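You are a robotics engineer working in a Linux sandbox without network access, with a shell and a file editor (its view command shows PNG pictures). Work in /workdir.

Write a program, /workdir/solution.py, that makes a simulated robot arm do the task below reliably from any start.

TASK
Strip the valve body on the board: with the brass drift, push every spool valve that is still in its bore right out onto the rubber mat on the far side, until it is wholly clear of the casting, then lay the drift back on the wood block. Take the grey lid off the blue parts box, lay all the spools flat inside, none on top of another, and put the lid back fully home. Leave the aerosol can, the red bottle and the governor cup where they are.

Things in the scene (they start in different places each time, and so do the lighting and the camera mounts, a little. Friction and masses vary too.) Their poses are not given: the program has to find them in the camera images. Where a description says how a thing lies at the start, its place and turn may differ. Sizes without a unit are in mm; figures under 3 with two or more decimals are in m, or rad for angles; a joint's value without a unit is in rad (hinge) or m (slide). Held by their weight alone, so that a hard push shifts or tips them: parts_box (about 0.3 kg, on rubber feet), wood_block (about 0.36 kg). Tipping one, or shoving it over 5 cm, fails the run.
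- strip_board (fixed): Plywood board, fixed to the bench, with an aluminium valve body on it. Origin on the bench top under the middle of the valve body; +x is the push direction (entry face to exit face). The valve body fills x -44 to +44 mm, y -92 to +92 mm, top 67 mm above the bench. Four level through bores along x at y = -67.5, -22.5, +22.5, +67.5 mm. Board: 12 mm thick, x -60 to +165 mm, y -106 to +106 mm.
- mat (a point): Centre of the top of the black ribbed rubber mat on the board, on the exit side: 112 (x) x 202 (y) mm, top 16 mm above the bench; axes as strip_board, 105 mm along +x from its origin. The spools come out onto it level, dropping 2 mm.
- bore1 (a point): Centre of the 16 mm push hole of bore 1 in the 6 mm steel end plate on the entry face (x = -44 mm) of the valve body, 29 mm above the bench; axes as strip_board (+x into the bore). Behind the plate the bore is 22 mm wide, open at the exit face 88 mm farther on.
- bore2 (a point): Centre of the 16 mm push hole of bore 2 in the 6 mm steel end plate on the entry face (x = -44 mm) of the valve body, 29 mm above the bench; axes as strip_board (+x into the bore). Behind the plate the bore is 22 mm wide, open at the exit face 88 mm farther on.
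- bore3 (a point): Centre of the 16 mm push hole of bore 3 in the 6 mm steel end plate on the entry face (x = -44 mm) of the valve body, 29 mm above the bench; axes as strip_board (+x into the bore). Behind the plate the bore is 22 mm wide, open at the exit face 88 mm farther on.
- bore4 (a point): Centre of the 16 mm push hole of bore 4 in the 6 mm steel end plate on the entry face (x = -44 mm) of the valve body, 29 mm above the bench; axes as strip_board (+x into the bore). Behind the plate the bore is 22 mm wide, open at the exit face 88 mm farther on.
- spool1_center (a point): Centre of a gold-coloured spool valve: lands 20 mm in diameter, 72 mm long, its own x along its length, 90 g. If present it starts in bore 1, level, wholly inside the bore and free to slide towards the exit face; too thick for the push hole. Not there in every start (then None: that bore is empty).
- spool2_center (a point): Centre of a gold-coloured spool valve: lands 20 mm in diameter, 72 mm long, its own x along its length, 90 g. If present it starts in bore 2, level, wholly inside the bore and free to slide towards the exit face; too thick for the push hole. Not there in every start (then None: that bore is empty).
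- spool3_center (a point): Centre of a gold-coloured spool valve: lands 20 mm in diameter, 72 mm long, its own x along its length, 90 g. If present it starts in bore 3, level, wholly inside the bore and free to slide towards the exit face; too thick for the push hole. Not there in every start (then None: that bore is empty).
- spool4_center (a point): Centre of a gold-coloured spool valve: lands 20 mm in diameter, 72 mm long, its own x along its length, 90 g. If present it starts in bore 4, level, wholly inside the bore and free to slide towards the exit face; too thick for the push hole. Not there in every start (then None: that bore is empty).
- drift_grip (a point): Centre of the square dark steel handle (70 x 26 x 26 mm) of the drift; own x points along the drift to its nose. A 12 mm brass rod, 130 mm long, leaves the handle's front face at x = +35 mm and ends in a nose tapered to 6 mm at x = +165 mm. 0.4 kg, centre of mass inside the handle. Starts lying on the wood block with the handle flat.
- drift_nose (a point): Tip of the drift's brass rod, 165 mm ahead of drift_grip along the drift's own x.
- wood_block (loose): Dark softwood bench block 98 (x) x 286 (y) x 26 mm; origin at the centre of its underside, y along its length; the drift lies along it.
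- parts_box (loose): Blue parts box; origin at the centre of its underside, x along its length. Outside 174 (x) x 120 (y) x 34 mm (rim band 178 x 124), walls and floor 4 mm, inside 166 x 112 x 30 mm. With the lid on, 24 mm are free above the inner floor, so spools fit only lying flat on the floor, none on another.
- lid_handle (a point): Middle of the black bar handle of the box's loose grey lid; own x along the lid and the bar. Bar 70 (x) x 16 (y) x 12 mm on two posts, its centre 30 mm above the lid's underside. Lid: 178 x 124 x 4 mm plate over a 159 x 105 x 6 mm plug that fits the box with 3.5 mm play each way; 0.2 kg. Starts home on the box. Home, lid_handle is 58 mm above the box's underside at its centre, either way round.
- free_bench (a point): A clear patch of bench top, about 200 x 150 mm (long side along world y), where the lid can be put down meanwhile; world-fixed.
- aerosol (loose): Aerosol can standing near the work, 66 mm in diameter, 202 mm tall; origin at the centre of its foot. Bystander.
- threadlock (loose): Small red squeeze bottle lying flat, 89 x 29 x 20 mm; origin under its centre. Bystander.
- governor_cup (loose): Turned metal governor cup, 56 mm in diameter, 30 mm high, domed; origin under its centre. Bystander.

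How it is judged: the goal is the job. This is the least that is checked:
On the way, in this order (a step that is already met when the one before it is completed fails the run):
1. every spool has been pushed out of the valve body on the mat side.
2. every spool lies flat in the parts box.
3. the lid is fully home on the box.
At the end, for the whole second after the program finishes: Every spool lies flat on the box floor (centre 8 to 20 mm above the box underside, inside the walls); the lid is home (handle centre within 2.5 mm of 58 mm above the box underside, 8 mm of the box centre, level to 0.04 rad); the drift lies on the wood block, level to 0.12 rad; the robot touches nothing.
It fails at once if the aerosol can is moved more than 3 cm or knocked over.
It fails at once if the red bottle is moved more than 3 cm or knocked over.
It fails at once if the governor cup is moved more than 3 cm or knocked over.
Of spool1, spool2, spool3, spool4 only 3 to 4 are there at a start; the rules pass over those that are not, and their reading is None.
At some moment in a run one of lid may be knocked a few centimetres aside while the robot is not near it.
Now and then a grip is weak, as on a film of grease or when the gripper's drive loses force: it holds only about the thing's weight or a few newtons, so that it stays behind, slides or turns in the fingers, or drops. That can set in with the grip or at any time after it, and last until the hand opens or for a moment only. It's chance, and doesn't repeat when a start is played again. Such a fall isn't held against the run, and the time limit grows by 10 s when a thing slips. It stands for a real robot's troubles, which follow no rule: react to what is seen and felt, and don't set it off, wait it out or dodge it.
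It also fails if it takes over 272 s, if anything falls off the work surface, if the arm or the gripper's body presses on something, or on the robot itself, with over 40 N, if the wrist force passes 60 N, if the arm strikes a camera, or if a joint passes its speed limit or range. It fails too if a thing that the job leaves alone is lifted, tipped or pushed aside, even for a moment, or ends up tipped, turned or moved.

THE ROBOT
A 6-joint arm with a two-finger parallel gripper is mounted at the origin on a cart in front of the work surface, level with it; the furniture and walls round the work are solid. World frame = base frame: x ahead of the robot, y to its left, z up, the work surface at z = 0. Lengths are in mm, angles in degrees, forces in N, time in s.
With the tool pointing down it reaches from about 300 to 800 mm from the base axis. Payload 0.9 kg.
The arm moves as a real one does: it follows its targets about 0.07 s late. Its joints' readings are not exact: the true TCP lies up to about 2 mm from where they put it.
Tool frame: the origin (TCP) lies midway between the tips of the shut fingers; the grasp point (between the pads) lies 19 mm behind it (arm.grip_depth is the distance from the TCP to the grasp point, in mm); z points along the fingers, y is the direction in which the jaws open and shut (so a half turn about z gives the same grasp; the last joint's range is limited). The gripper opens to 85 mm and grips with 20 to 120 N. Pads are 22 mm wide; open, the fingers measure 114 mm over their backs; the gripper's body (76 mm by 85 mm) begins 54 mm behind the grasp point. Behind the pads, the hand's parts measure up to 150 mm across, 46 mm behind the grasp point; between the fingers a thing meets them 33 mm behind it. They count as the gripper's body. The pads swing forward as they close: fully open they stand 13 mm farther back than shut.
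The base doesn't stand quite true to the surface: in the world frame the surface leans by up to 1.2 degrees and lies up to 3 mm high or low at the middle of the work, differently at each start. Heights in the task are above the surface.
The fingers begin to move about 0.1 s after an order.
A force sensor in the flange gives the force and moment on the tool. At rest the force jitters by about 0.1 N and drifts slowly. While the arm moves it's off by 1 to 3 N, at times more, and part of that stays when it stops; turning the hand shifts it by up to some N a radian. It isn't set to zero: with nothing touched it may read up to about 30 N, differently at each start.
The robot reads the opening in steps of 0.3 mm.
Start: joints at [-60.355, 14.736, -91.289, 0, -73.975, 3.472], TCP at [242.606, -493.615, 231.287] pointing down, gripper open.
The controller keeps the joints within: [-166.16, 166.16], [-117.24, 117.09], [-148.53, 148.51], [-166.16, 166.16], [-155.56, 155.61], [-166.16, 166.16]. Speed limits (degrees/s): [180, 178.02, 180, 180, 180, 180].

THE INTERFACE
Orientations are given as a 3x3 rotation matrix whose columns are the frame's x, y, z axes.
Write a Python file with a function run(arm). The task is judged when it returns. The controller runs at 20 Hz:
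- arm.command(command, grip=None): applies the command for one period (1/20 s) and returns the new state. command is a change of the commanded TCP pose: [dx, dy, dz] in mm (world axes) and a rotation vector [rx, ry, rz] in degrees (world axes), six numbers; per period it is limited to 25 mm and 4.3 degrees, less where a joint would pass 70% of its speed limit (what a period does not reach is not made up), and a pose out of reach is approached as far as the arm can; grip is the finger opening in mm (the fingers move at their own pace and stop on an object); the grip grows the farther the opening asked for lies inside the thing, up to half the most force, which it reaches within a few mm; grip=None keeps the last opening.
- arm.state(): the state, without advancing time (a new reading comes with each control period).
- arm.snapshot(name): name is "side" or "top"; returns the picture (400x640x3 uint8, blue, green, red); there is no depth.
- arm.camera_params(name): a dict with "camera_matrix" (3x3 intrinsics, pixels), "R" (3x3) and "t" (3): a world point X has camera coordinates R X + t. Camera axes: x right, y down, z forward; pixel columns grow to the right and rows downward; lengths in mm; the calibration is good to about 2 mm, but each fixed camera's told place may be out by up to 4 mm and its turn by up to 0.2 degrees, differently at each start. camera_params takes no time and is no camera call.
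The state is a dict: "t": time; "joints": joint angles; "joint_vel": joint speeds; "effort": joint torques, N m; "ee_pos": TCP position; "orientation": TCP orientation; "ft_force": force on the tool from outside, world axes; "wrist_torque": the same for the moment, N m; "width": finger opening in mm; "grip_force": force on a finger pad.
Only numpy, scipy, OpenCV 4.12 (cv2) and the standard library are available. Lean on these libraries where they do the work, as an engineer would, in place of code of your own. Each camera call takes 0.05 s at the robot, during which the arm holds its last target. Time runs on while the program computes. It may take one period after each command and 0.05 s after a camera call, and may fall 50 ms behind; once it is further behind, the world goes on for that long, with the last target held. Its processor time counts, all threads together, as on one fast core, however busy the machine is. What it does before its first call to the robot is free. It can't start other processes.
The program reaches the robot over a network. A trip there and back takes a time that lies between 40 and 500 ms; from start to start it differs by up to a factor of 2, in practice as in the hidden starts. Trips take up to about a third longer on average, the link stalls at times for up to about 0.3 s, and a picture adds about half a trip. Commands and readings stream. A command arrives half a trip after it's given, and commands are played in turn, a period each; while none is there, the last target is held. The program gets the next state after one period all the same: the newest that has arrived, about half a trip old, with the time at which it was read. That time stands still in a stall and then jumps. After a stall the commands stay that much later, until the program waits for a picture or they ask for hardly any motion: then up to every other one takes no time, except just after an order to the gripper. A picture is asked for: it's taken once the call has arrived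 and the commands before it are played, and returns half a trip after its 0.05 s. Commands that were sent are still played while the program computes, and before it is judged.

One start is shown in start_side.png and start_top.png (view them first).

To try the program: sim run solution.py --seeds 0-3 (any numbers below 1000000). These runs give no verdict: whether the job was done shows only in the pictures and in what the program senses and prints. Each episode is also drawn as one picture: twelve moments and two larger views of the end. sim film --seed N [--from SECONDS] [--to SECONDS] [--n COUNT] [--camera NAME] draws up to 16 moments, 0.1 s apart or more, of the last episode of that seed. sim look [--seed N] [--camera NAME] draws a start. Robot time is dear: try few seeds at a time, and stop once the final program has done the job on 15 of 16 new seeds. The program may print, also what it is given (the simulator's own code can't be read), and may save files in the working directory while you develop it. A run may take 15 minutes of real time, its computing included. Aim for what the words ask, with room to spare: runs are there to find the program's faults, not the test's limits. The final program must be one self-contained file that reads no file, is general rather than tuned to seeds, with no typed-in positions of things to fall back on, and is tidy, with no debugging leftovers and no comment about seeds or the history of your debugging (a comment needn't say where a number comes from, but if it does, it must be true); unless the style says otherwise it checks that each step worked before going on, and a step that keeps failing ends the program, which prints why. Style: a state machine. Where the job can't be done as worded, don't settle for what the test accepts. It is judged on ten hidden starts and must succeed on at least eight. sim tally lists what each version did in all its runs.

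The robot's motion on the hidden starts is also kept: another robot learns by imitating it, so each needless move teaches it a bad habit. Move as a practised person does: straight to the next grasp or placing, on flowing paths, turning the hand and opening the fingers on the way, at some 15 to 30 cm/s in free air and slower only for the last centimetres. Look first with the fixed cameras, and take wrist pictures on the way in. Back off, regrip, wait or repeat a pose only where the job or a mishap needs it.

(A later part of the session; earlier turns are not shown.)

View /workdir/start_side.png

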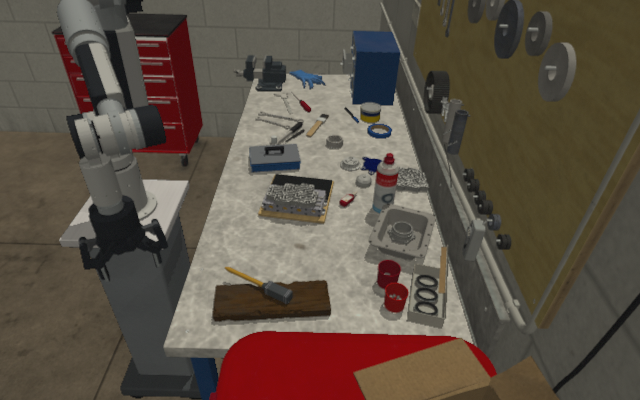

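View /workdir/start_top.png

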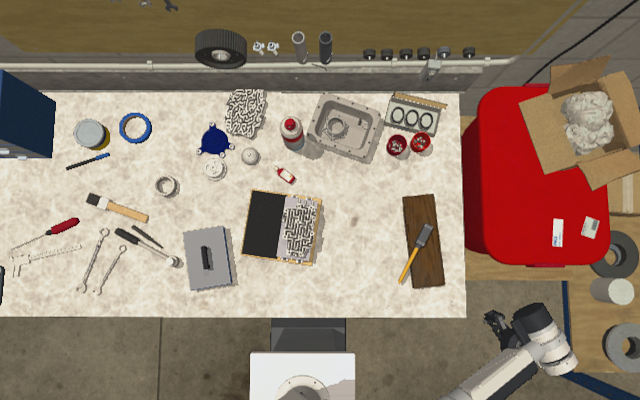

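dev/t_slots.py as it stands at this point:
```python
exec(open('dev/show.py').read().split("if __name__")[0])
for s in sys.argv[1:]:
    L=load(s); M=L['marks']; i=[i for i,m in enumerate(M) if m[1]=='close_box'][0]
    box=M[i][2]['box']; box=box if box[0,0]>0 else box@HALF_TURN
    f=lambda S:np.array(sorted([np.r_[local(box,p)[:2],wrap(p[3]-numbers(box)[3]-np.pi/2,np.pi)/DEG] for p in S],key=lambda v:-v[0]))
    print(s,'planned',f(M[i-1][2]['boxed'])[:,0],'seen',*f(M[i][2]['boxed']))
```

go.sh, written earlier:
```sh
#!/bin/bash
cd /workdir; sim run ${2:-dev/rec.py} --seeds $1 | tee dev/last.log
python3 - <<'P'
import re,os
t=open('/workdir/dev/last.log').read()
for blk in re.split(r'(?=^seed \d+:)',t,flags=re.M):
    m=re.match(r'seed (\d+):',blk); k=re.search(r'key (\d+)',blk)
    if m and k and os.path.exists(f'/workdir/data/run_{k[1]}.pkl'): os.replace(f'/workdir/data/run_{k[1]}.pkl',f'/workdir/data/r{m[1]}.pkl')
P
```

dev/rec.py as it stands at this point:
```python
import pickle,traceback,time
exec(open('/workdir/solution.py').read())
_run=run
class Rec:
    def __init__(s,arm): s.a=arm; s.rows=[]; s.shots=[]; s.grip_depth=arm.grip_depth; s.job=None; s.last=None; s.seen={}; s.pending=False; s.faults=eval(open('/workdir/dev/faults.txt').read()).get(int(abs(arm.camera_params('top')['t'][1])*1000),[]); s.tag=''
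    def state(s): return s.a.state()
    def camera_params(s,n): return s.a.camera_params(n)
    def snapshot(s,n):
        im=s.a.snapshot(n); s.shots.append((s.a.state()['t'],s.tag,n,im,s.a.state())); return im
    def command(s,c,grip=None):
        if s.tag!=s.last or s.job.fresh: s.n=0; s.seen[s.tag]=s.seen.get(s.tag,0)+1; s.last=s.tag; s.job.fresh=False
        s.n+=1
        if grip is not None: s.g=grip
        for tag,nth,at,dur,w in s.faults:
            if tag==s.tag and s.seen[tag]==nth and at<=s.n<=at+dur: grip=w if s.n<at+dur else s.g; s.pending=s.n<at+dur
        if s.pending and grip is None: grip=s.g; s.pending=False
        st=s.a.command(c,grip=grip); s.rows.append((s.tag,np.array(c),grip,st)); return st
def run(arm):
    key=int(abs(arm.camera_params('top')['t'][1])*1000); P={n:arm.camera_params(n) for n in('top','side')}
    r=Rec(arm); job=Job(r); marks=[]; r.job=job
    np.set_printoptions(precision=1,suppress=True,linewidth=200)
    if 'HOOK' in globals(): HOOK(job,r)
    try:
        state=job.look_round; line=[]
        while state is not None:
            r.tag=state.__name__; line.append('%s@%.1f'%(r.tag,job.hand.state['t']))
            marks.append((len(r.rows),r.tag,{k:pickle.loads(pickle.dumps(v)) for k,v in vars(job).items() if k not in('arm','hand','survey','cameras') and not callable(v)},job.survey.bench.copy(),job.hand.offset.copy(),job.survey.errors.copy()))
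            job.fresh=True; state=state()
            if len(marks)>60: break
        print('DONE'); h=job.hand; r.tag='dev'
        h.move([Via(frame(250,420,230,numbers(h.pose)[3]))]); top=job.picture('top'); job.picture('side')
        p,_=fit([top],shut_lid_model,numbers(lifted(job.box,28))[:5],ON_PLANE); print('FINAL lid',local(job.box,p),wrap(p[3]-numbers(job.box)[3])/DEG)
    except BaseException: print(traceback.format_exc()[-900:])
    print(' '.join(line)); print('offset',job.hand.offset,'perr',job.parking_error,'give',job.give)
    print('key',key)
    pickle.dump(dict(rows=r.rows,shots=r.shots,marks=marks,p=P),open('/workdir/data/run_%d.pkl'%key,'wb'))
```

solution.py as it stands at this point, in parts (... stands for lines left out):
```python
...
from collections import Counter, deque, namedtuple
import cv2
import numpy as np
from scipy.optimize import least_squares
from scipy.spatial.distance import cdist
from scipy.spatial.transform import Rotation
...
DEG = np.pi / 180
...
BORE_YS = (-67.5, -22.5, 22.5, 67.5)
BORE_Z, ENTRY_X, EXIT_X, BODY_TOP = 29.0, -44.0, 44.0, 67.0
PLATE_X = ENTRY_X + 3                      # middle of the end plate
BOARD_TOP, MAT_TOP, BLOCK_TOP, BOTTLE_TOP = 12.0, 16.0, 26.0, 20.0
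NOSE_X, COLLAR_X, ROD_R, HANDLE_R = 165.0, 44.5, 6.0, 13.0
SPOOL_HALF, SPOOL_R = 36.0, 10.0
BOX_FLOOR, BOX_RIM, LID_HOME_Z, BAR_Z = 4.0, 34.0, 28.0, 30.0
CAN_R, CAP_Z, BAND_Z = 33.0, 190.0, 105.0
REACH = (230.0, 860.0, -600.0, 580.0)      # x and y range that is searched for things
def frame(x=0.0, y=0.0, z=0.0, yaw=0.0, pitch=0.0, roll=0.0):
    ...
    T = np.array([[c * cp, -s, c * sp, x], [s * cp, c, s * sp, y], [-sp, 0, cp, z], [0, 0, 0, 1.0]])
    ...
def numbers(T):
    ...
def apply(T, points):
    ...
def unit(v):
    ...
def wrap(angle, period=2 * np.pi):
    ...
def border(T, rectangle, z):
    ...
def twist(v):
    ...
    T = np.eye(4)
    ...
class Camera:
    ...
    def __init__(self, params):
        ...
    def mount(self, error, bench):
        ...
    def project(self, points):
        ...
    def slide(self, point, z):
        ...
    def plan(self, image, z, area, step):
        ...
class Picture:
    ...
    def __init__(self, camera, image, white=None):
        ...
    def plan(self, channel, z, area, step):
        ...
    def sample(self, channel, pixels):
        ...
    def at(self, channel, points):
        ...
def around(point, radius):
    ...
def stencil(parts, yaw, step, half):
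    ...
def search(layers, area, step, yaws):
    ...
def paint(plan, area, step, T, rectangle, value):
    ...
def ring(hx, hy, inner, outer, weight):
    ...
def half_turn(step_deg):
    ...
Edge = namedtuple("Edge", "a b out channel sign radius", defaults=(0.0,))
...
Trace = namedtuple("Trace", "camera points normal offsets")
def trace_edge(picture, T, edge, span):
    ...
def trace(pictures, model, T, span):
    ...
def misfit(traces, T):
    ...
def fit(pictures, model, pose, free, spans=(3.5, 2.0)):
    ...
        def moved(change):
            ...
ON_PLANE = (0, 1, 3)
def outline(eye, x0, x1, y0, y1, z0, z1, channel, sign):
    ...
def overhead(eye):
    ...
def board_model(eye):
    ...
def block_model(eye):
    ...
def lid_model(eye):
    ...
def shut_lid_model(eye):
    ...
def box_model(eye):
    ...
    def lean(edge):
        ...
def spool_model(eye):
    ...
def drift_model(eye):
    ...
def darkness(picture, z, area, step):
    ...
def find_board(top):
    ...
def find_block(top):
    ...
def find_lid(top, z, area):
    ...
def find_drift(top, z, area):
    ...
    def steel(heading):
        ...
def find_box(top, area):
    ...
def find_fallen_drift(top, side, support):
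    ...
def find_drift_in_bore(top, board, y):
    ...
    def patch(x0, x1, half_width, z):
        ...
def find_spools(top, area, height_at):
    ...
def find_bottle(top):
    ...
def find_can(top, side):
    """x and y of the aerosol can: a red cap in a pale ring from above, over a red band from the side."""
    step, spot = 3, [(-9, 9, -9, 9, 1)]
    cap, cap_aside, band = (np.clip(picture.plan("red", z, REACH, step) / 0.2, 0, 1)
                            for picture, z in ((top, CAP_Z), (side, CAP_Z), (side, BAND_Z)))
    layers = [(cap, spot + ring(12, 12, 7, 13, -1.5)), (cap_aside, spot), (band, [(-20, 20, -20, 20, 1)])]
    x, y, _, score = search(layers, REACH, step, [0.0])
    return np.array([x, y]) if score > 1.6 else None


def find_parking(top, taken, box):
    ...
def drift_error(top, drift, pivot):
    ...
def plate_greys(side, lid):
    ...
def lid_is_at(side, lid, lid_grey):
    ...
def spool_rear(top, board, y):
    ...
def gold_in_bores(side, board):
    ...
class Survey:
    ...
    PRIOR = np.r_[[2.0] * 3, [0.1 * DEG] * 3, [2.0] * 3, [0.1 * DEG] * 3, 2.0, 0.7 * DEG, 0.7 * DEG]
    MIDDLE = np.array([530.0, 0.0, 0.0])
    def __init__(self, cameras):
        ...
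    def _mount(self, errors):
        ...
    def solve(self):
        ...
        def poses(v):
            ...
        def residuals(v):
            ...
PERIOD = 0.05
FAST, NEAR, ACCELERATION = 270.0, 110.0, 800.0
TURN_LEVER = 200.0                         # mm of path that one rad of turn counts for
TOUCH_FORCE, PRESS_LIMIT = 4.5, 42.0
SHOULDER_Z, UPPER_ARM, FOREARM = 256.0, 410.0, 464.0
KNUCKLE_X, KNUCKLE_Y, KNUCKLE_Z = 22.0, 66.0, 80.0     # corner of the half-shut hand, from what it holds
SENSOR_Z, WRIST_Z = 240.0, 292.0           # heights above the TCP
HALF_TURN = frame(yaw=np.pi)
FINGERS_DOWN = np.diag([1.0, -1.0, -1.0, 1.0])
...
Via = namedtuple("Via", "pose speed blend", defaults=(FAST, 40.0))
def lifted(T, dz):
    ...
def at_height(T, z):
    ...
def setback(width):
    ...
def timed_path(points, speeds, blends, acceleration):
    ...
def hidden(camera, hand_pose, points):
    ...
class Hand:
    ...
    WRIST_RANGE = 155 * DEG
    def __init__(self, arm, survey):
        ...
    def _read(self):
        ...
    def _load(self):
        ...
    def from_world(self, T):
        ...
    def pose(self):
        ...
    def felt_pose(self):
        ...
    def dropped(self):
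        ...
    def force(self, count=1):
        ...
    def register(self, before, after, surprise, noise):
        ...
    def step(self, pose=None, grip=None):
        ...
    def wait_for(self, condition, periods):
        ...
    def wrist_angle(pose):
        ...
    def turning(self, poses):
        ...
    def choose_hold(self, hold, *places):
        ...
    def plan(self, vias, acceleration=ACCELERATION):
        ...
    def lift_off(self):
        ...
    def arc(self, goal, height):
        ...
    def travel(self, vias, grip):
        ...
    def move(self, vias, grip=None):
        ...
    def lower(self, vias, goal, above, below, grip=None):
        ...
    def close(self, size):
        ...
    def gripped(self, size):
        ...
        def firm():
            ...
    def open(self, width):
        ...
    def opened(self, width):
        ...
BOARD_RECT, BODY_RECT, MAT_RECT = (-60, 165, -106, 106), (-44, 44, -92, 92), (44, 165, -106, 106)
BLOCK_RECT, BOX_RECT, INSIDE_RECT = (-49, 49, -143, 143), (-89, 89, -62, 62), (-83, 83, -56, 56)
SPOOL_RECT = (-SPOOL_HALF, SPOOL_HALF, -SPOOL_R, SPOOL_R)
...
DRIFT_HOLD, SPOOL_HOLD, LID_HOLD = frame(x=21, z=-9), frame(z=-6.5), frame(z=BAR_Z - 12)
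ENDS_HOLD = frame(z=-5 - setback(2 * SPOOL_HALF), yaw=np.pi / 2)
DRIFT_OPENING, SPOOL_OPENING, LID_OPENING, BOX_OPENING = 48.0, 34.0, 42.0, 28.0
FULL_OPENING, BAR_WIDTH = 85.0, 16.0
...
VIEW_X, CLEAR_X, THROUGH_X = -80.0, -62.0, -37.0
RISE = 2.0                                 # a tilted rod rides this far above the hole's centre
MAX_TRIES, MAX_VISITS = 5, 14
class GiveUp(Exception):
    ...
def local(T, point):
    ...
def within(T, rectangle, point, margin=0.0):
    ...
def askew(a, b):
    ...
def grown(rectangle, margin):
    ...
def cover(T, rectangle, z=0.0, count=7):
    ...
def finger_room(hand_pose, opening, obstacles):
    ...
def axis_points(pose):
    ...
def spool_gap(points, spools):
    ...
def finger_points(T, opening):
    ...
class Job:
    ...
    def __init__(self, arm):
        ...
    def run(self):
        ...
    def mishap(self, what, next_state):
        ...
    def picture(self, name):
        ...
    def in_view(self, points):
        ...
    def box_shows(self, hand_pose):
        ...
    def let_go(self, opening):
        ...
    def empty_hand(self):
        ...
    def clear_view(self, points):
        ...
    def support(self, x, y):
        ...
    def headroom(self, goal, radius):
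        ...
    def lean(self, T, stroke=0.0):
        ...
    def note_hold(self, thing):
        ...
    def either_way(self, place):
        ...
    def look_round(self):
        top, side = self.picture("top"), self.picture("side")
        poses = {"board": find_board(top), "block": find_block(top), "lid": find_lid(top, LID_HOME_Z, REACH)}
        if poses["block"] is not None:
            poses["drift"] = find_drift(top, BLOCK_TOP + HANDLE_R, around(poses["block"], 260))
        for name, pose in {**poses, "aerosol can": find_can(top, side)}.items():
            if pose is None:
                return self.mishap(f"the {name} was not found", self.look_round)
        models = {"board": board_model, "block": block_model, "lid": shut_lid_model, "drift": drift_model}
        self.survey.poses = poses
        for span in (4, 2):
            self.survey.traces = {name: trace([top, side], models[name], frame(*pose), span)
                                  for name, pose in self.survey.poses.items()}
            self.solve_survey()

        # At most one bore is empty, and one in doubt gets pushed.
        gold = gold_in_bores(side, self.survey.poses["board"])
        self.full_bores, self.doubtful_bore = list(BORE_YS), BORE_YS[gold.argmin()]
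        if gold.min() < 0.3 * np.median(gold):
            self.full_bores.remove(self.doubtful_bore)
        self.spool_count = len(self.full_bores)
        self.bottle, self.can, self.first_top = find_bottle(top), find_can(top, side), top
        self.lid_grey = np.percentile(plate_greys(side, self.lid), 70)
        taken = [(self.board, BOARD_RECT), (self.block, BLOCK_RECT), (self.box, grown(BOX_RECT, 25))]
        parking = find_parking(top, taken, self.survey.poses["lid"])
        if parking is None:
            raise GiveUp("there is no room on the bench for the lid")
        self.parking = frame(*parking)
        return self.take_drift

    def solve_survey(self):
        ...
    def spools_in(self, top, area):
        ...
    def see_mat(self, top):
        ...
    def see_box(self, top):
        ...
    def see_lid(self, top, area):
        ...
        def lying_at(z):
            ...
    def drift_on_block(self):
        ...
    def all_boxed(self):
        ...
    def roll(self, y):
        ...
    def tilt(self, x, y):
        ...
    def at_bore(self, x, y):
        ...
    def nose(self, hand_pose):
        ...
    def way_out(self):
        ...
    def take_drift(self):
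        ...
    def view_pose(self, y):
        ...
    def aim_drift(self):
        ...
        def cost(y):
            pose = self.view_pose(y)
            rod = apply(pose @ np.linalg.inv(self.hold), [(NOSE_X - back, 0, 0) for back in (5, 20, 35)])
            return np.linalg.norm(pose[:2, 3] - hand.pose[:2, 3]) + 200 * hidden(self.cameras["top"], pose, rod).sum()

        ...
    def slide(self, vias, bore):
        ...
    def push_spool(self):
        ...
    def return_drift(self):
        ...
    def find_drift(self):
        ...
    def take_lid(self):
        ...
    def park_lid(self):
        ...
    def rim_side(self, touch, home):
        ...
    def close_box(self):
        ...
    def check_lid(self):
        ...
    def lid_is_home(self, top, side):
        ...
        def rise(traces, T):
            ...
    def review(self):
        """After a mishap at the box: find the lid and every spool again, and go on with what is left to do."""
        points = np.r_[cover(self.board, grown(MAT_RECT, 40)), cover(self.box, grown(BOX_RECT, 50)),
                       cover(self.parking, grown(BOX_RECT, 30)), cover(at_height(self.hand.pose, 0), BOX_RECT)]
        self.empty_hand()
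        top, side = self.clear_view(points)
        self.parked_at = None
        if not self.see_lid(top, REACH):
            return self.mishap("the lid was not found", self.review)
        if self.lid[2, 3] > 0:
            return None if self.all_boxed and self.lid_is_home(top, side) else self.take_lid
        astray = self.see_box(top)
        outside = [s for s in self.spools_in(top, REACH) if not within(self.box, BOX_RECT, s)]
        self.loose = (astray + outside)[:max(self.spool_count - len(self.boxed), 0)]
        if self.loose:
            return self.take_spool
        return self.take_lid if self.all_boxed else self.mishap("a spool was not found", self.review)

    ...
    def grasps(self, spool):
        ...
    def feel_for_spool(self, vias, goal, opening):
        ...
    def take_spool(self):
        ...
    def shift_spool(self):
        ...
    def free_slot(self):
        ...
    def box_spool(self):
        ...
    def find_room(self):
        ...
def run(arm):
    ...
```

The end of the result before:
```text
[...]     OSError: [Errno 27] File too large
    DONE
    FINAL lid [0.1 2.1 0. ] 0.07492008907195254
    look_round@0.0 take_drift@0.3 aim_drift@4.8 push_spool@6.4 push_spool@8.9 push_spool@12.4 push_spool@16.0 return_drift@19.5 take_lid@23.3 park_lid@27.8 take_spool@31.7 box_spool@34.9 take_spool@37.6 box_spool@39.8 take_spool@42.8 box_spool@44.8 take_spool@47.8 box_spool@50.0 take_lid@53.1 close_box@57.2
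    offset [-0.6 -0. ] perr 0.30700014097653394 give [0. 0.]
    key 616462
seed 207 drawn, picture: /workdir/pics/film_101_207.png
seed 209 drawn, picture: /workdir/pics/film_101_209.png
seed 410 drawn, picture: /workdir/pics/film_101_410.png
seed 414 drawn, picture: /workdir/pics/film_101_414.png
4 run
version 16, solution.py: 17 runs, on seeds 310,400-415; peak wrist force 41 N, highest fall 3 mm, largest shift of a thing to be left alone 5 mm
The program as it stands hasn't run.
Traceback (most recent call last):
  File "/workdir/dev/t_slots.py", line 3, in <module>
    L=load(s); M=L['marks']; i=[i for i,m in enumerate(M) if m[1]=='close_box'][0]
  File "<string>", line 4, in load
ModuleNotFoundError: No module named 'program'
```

```bash
cd /workdir && rm -f data/r410.pkl data/r414.pkl data/r207.pkl data/r209.pkl; sed -i "s/if k not in('arm','hand','survey','cameras')/if k not in('arm','hand','survey','cameras','first_top')/" dev/rec.py; sed -i 's/for back in (5, 20, 35)\]/for back in (10, 35, 60)]/' dev/p3_job.py; cat dev/p1_vision.py dev/p2_motion.py dev/p3_job.py > solution.py; awk 'length>120' solution.py; dev/go.sh 410,414,207 | cut -c1-700; python3 dev/t_slots.py 410 414 207; sim tally | tail -3; python3 dev/show.py 207 0 60
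```

View /workdir/pics/a.png

```text
seed 410: ran (65.95 s, 1.12 s of it while the program computed)
  peaks (forces smoothed over 0.04 s; joint_speed as a share of its limit): {'wrist_N': 22.41, 'joint_speed': 0.31}
  printed:
    DONE
    FINAL lid [ 1.  -1.1  0. ] -0.03721969134708854
    look_round@0.0 take_drift@0.3 aim_drift@4.4 push_spool@6.3 push_spool@8.8 push_spool@12.3 push_spool@15.9 return_drift@19.3 take_lid@23.2 park_lid@27.4 take_spool@31.2 box_spool@34.2 take_spool@36.8 box_spool@39.1 take_spool@42.3 box_spool@44.5 take_spool@47.9 box_spool@50.1 take_lid@53.7 close_box@57.7
    offset [0.6 4.5] perr 1.5152565015751662 give [0. 0.]
    key 604494
seed 414: ran (58.17 s, 1.12 s of it while the program computed)
  peaks (forces smoothed over 0.04 s; joint_speed as a share of its limit): {'wrist_N': 32.74, 'joint_speed': 0.3}
  printed:
    DONE
    FINAL lid [0.  0.7 0. ] 0.06825921482176935
    look_round@0.0 take_drift@0.3 aim_drift@4.3 push_spool@7.1 push_spool@9.6 push_spool@13.3 return_drift@16.9 take_lid@21.3 park_lid@25.6 take_spool@30.0 box_spool@32.1 take_spool@34.7 box_spool@36.9 take_spool@40.2 box_spool@42.5 take_lid@46.8 close_box@49.6 check_lid@53.5
    offset [-0.7  1.9] perr 0.031999958676166784 give [0. 0.]
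    key 614849
seed 207: ran (64.46 s, 1.24 s of it while the program computed)
  peaks (forces smoothed over 0.04 s; joint_speed as a share of its limit): {'wrist_N': 31.21, 'joint_speed': 0.38}
  printed:
    DONE
    FINAL lid [ 2.9 -1.4  0. ] -0.19862729893947323
    look_round@0.0 take_drift@0.3 aim_drift@4.3 push_spool@7.3 push_spool@9.9 push_spool@13.3 push_spool@16.8 return_drift@20.4 take_lid@24.3 park_lid@28.7 take_spool@32.7 box_spool@35.6 take_spool@38.0 box_spool@40.1 take_spool@43.0 box_spool@45.1 take_spool@48.1 box_spool@50.4 take_lid@53.7 close_box@57.0
    offset [-2.1 -1.2] perr -1.4977570446399113 give [0. 0.]
    key 606452
seed 207 drawn, picture: /workdir/pics/film_104_207.png
seed 410 drawn, picture: /workdir/pics/film_104_410.png
seed 414 drawn, picture: /workdir/pics/film_104_414.png
3 run
410 planned [ 51.  17. -17. -51.] seen [58.2  0.8 -0.5] [24.5  0.4 -0. ] [-9.8  0.4 -0.5] [-50.4   0.5   0.9]
414 planned [ 51.   2. -47.] seen [51.4  0.8 -0.1] [2.4 0.8 0.6] [-46.5   1.3   0.2]
207 planned [ 51.  17. -17. -51.] seen [59.6 -0.   0.2] [21.9 -0.1  0.3] [-12.1  -1.2  -0. ] [-52.4  -0.8   0.3]
version 16, solution.py: 17 runs, on seeds 310,400-415; peak wrist force 41 N, highest fall 3 mm, largest shift of a thing to be left alone 5 mm
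version 17, dev/rec.py: 3 runs, on seeds 207,410,414; peak wrist force 33 N, highest fall 0 mm, largest shift of a thing to be left alone 0 mm
The program as it stands hasn't run.
```

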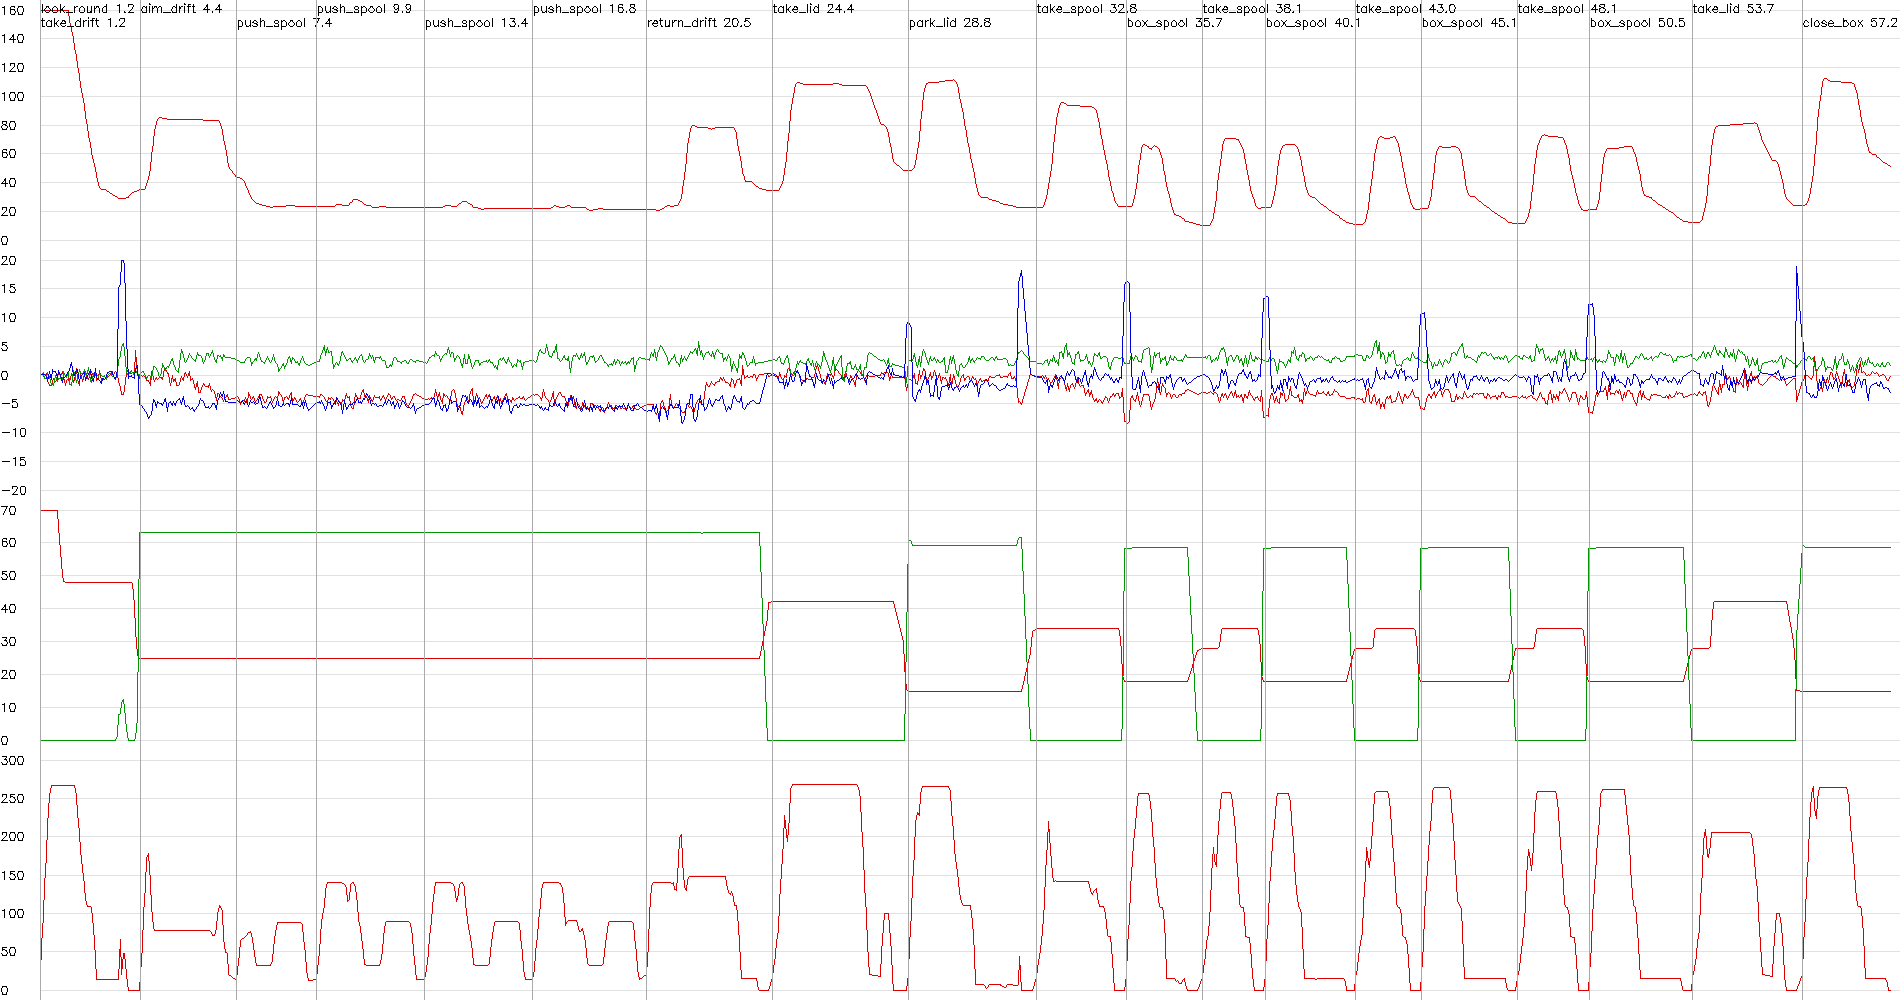

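```bash
cd /workdir && python3 - <<'P'
def sub(path,a,b):
    s=open(path).read(); assert s.count(a)==1,(a,s.count(a)); open(path,'w').write(s.replace(a,b))
V,M,J='dev/p1_vision.py','dev/p2_motion.py','dev/p3_job.py'
sub(V,'''    x, y, _, score = search(layers, REACH, step, [0.0])
    return np.array([x, y]) if score > 1.6 else None
''','''    return np.array(search(layers, REACH, step, [0.0])[:2])
''')
sub(J,'{**poses, "aerosol can": find_can(top, side)}.items()','poses.items()')
sub(J,'''"""After a mishap at the box: find''','''"""After a mishap, or if the arm hides something: find''')
sub(J,"the lid and every spool again, and go on with what is left to do.","the lid and every spool again, and go on from there.")
P
cat dev/p1_vision.py dev/p2_motion.py dev/p3_job.py > solution.py; python3 -m pyflakes solution.py; awk 'length>120' solution.py; for n in $(grep -oE "^[A-Z_, ]+ =" solution.py | tr -d '=,'; grep -oE "def [a-z_]+" solution.py | cut -c5-); do c=$(grep -cw $n solution.py); [ $c -lt 2 ] && echo unused $n; done; grep -n -i "seed\|debug\|open(\"" solution.py; grep -n "#" solution.py | grep -v -- "-----"; sed -n '/^class Job/,/def run/p' solution.py
```

```bash
cd /workdir && sim run solution.py --seeds 500-505 | grep -v drawn; sim tally | tail -1
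```

```text
17:# Sizes of the things.
20:PLATE_X = ENTRY_X + 3                      # middle of the end plate
26:REACH = (230.0, 860.0, -600.0, 580.0)      # x and y range that is searched for things
119:                         # Squaring undoes the camera's gamma, which would shift edges towards their dark side.
182:# A model edge from a to b; the channel rises by sign towards out. A radius makes it the
183:# outline of a cylinder round a-b.
185:# Measured edge: model points, and the image lines (normal . pixel = offset) they lie on.
322:    tip = NOSE_X + 1.5                     # the bright nose bleeds into the dark block
482:    # Shadows are broad and colourless; things show colour, black or fine dark lines.
513:    whole[:whole.argmax() + 6] = False     # where it comes out from under the wrist
516:    # The less of the rod shows, the more the line through it is held to the hand's own heading.
520:    # The thin tip fades out just short of its true end.
594:TURN_LEVER = 200.0                         # mm of path that one rad of turn counts for
597:KNUCKLE_X, KNUCKLE_Y, KNUCKLE_Z = 22.0, 66.0, 80.0     # corner of the half-shut hand, from what it holds
598:SENSOR_Z, WRIST_Z = 240.0, 292.0           # heights above the TCP
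602:# A hand pose to pass at up to speed; the corner there is rounded over blend mm.
809:            # A thing that has slid in the fingers hangs lower.
857:# Where the hand grips each thing, in the thing's frame. The drift is held near its centre of mass.
863:# Places of the drift's nose along a bore: to be looked at, clear of the plate, and through the plate.
865:RISE = 2.0                                 # a tilted rod rides this far above the hole's centre
931:        self.board = self.block = self.box = self.drift = self.lid = self.parking = None   # 4x4 poses
932:        self.bottle = None                  # points of the red bottle
933:        self.can = None                     # x and y of the aerosol can
934:        self.first_top = None               # the first picture, which shows what else on the bench is gold
935:        self.lid_grey = None                # how bright the lid's plate looks from the side
937:        self.doubtful_bore = None           # the one that showed least gold
938:        self.loose, self.boxed = [], []     # spools still to be laid in the box, and those lying flat in it
939:        self.missed = []                    # hand poses that the fingers could not get down to
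940:        self.hold = None                    # hand pose in the frame of the held thing
941:        self.hold_known = False             # the thing lay flat when gripped, and has not shifted since
942:        self.gripped_at = None              # where the held thing was seen before it was gripped
943:        self.parked_at = None               # where the lid was let go, until it has been seen there
944:        self.lid_missed_at = None           # where a glance past the hand missed the lid; a clear view overrules it
945:        self.parking_error = 0.0            # how much higher than reckoned from the box the bench felt there
947:        self.in_bore = None                 # y of the bore that the drift is in
948:        self.give = np.zeros(2)             # how far the drift has given way in the bores, sideways and up
1059:        # At most one bore is empty, and one in doubt gets pushed.
1130:            self.box = at_height(self.lid, 0)       # a knock on the shut lid takes the box along
1165:        need = np.max(need * np.clip((points[:, 0] - (x - 280)) / 65, 0, 1), initial=0)    # eased off once past
1197:            # The fingertips feel for the surface under the drift; the first touch fixes the height of the bench.
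1247:        # The jaws centre the handle, but it can sit a few degrees askew between them.
1269:            # Until the nose is known to be through the plate, the target leads it by little.
1357:            # The lid can be knocked until the hand is close, so it gets a last glance from just above.
1493:        across = frame(roll=roll) @ lifted(SPOOL_HOLD, 15 * abs(roll))       # the lower fingertip stays off the ground
1542:        self.hold = frame(x * across, y * (not across), hold[2, 3], numbers(hold)[3])    # centred between the jaws
1579:        # A neighbour may have rolled, so the feeling starts above it.
1600:        # The spools are counted once more while the lid is gripped, if the box shows from there.
class Job:
    """State machine: each state is a method that does one step, checks it and returns the next state."""

    def __init__(self, arm):
        self.arm = arm
        self.cameras = {name: Camera(arm.camera_params(name)) for name in ("top", "side")}
        self.survey = Survey(self.cameras)
        self.hand = Hand(arm, self.survey)
        self.whites = {}
        self.mishaps = Counter()
        self.board = self.block = self.box = self.drift = self.lid = self.parking = None   # 4x4 poses
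        self.bottle = None                  # points of the red bottle
        self.can = None                     # x and y of the aerosol can
        self.first_top = None               # the first picture, which shows what else on the bench is gold
        self.lid_grey = None                # how bright the lid's plate looks from the side
        self.full_bores, self.spool_count = [], 0
        self.doubtful_bore = None           # the one that showed least gold
        self.loose, self.boxed = [], []     # spools still to be laid in the box, and those lying flat in it
        self.missed = []                    # hand poses that the fingers could not get down to
        self.hold = None                    # hand pose in the frame of the held thing
        self.hold_known = False             # the thing lay flat when gripped, and has not shifted since
        self.gripped_at = None              # where the held thing was seen before it was gripped
        self.parked_at = None               # where the lid was let go, until it has been seen there
        self.lid_missed_at = None           # where a glance past the hand missed the lid; a clear view overrules it
        self.parking_error = 0.0            # how much higher than reckoned from the box the bench felt there
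        self.box_opened = self.drift_stowed = False
        self.in_bore = None                 # y of the bore that the drift is in
        self.give = np.zeros(2)             # how far the drift has given way in the bores, sideways and up

    def run(self):
```

```text
seed 500: ran (68.28 s, 1.31 s of it while the program computed)
  peaks (forces smoothed over 0.04 s; joint_speed as a share of its limit): {'wrist_N': 25.85, 'joint_speed': 0.45}
  printed:
    8.0 s: the drift was blocked
    Done: the spools are boxed, the lid is home and the drift is on its block.
seed 501: ran (63.73 s, 1.53 s of it while the program computed)
  peaks (forces smoothed over 0.04 s; joint_speed as a share of its limit): {'wrist_N': 35.46, 'joint_speed': 0.43}
  printed:
    52.5 s: the lid was dropped
    Done: the spools are boxed, the lid is home and the drift is on its block.
seed 502: ran (63.42 s, 1.07 s of it while the program computed)
  peaks (forces smoothed over 0.04 s; joint_speed as a share of its limit): {'wrist_N': 28.54, 'joint_speed': 0.42}
  printed:
    Done: the spools are boxed, the lid is home and the drift is on its block.
seed 503: ran (63.96 s, 1.57 s of it while the program computed)
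  peaks (forces smoothed over 0.04 s; joint_speed as a share of its limit): {'wrist_N': 32.72, 'joint_speed': 0.44}
  printed:
    52.7 s: the lid was dropped
    Done: the spools are boxed, the lid is home and the drift is on its block.
seed 504: ran (69.8 s, 1.18 s of it while the program computed)
  peaks (forces smoothed over 0.04 s; joint_speed as a share of its limit): {'wrist_N': 35.92, 'joint_speed': 0.33}
  printed:
    7.7 s: the drift was blocked
    Done: the spools are boxed, the lid is home and the drift is on its block.
seed 505: stopped at 282.01 s: out of time (282.01 s, 0.71 s of it while the program computed)
  peaks (forces smoothed over 0.04 s; joint_speed as a share of its limit): {'wrist_N': 31.89, 'joint_speed': 0.25}
6 run
version 18, solution.py as it stands: 6 runs, on seeds 500-505; peak wrist force 36 N, highest fall 0 mm, largest shift of a thing to be left alone 0 mm
```

```bash
cd /workdir && sim film --seed 505 --from 0 --to 60 --n 16 --camera side; dev/go.sh 500,504 | cut -c1-400; cat dev/t_push.py
```

```text
picture: /workdir/pics/part_33_505.png
seed 500: ran (67.68 s, 1.55 s of it while the program computed)
  peaks (forces smoothed over 0.04 s; joint_speed as a share of its limit): {'wrist_N': 27.18, 'joint_speed': 0.47}
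  printed:
    25.1 s: the lid was dropped
    37.4 s: a spool was dropped
    DONE
    FINAL lid [ 0.7 -1.4  0. ] -0.04172548692813757
    look_round@0.0 take_drift@0.3 aim_drift@4.8 push_spool@7.1 push_spool@9.7 push_spool@13.1 return_drift@16.9 take_lid@20.6 park_lid@24.7 review@25.1 take_lid@27.3 park_lid@29.9 take_spool@33.8 box_spool@37.0 review@37.4 take_spool@39.4 box_spool@41.7 take_spool@44.3 box_spool@46.5 take_spool@49.6 box_spool@52.0 take_lid@55.7 close_box@59.8
    offset [-0.5 -0.5] perr 0.4967094076770415 give [0. 0.]
    key 584392
seed 504: ran (58.7 s, 1.24 s of it while the program computed)
  peaks (forces smoothed over 0.04 s; joint_speed as a share of its limit): {'wrist_N': 27.32, 'joint_speed': 0.29}
  printed:
    DONE
    FINAL lid [0.1 0.5 0. ] 0.4257512789105666
    look_round@0.0 take_drift@0.4 aim_drift@4.8 push_spool@6.7 push_spool@9.3 push_spool@12.8 return_drift@16.4 take_lid@20.5 park_lid@25.0 take_spool@29.1 box_spool@32.3 take_spool@34.7 box_spool@37.0 take_spool@40.0 box_spool@42.4 take_lid@46.1 close_box@50.3
    offset [-1.   0.9] perr -1.5502501687318357 give [0. 0.]
    key 618827
seed 500 drawn, picture: /workdir/pics/film_112_500.png
seed 504 drawn, picture: /workdir/pics/film_112_504.png
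2 run
exec(open('dev/show.py').read().split("if __name__")[0])
s=sys.argv[1]; L=load(s); R=L['rows']; M=L['marks']
for a,b in zip(M,M[1:]):
    if a[1]!='push_spool': continue
    v=a[2]; W=np.linalg.inv(v['board'])@frame(*a[4])@np.linalg.inv(a[3]); f0=None; print('push',v['full_bores'][0])
    for k in range(a[0],b[0]+8,2):
        st=R[k][3]; T=np.eye(4); T[:3,:3]=st['orientation']; T[:3,3]=st['ee_pos']; D=W@T@FINGERS_DOWN@np.linalg.inv(v['hold'])
        n=apply(D,(165,0,0)); d=D[:3,0]; h=n+d*(-41-n[0])/d[0]
        if n[0]<-48 or abs(n[1]-v['full_bores'][0])>6: f0=st['ft_force']; continue
        print('  %.2f nose %5.1f hole dy %4.1f dz %4.1f tilt %.1f'%(st['t'],n[0],h[1]-v['full_bores'][0],h[2]-29,-np.degrees(d[2])),W[:3,:3]@(st['ft_force']-f0))
```

View /workdir/pics/part_33_505.png

```bash
cd /workdir && python3 dev/t_push.py 500 | head -24; python3 dev/t_push.py 504 | head -24; sim film --seed 505 --from 4 --to 14 --n 8 --camera side
```

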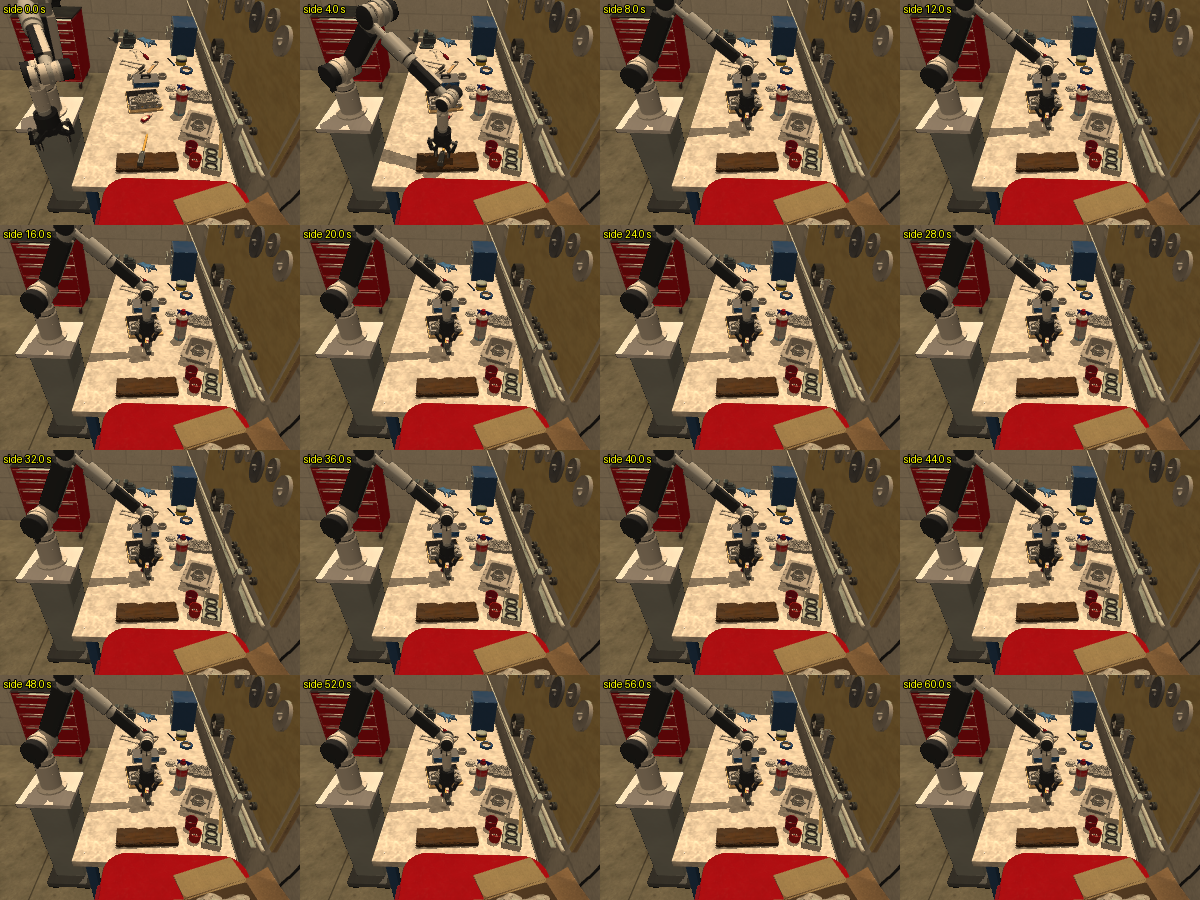

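```text
push 67.5
  7.92 nose -45.3 hole dy  0.0 dz  0.5 tilt 4.9 [0.1 0.3 0.9]
  8.02 nose -42.9 hole dy -0.1 dz  0.7 tilt 5.0 [0.4 0.7 0.6]
  8.12 nose -39.7 hole dy  0.0 dz  0.9 tilt 5.0 [ 0.2 -0.6  0.2]
  8.22 nose -36.5 hole dy  0.0 dz  1.1 tilt 5.0 [0.6 0.5 0. ]
  8.32 nose -33.3 hole dy -0.0 dz  1.3 tilt 5.0 [-0.2  0.6  0.4]
  8.43 nose -29.9 hole dy -0.1 dz  1.4 tilt 5.0 [-0.4  0.1  0.4]
  8.53 nose -23.7 hole dy -0.1 dz  1.4 tilt 5.0 [-0.7 -0.3  0.1]
  8.62 nose -14.6 hole dy  0.1 dz  1.7 tilt 4.9 [ 0.   0.2 -1.4]
  8.72 nose  -6.0 hole dy  0.4 dz  1.9 tilt 4.9 [-0.3  0.6 -1.6]
  8.82 nose   2.5 hole dy  0.3 dz  1.9 tilt 4.5 [-0.1  0.4 -2.5]
  8.92 nose  10.7 hole dy  0.3 dz  1.8 tilt 4.1 [-0.7 -0.2 -2.3]
  9.02 nose  19.2 hole dy  0.0 dz  1.7 tilt 3.5 [-0.8 -0.  -1.8]
  9.12 nose  27.5 hole dy -0.3 dz  1.5 tilt 2.9 [-0.6  0.  -1. ]
  9.22 nose  35.8 hole dy -0.8 dz  1.3 tilt 2.2 [-0.5 -0.2 -0. ]
  9.32 nose  44.2 hole dy -0.9 dz  1.2 tilt 1.6 [-0.2 -0.4 -0.3]
  9.43 nose  52.5 hole dy -0.7 dz  1.1 tilt 1.0 [ 0.5  0.5 -0.5]
  9.71 nose  59.9 hole dy -0.5 dz  0.8 tilt 0.4 [ 0.4 -0.2  0.7]
  9.81 nose  59.9 hole dy -0.4 dz  0.8 tilt 0.4 [ 0.2 -0.1  0.7]
  9.91 nose  59.5 hole dy -0.3 dz  0.8 tilt 0.4 [ 1.8 -0.3  1.1]
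  10.00 nose  54.7 hole dy  1.3 dz  0.9 tilt 0.8 [1.8 0.5 0.7]
push 22.5
  11.41 nose -46.8 hole dy  0.5 dz -0.2 tilt 4.7 [ 0.5  1.1 -0.4]
  11.51 nose -43.5 hole dy  0.1 dz  0.6 tilt 4.7 [ 0.9  0.1 -0. ]
push 22.5
  7.58 nose -45.9 hole dy  1.2 dz -1.5 tilt -0.2 [-1.3 -1.2  0.8]
  7.67 nose -43.2 hole dy  0.3 dz -0.4 tilt -0.1 [-1.4 -1.1  0.5]
  7.78 nose -40.4 hole dy  0.1 dz  0.2 tilt -0.1 [-1.4 -1.1  1.1]
  7.87 nose -37.6 hole dy  0.1 dz  0.4 tilt -0.1 [-1.  -1.1  1.1]
  7.97 nose -34.2 hole dy  0.0 dz  0.5 tilt -0.1 [-2.2 -0.8  0.2]
  8.07 nose -30.9 hole dy -0.1 dz  0.6 tilt -0.0 [-1.8 -0.5  1. ]
  8.18 nose -25.8 hole dy -0.1 dz  0.5 tilt -0.0 [-2.7 -0.6  0.1]
  8.28 nose -17.2 hole dy  0.1 dz  0.5 tilt -0.1 [-1.6 -0.5  0.3]
  8.37 nose  -8.7 hole dy -0.0 dz  0.7 tilt -0.1 [-2.1 -1.5 -0.4]
  8.46 nose  -0.4 hole dy -0.1 dz  0.7 tilt -0.1 [-2.4 -1.3 -0.2]
  8.57 nose   9.2 hole dy -0.1 dz  0.7 tilt -0.1 [-1.7 -0.4  0.2]
  8.67 nose  18.0 hole dy -0.2 dz  0.7 tilt -0.1 [-4.1 -1.   1.2]
  8.78 nose  27.6 hole dy -0.2 dz  0.7 tilt -0.1 [-1.6 -0.2  0.2]
  8.88 nose  36.5 hole dy -0.1 dz  0.7 tilt -0.1 [-0.9 -0.3 -0.5]
  8.97 nose  44.6 hole dy -0.1 dz  0.7 tilt -0.1 [-1.5 -0.2 -0.1]
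  9.07 nose  53.7 hole dy -0.1 dz  0.7 tilt -0.1 [-2.  -0.8  1.1]
  9.41 nose  60.2 hole dy -0.2 dz  0.7 tilt -0.1 [-2.4 -0.3  0.4]
  9.51 nose  60.2 hole dy -0.2 dz  0.7 tilt -0.1 [-2.5 -0.5  0.1]
  9.61 nose  58.2 hole dy  0.4 dz  0.7 tilt -0.1 [-0.6 -1.6  0.6]
  9.70 nose  52.3 hole dy  0.7 dz  1.2 tilt -0.0 [-0.3 -0.4 -2.3]
push -22.5
  11.06 nose -47.7 hole dy  0.2 dz -0.5 tilt -0.2 [ 1.   0.6 -1.1]
  11.16 nose -44.0 hole dy  0.3 dz  0.1 tilt -0.1 [1.  1.  0.6]
picture: /workdir/pics/part_34_505.png
```

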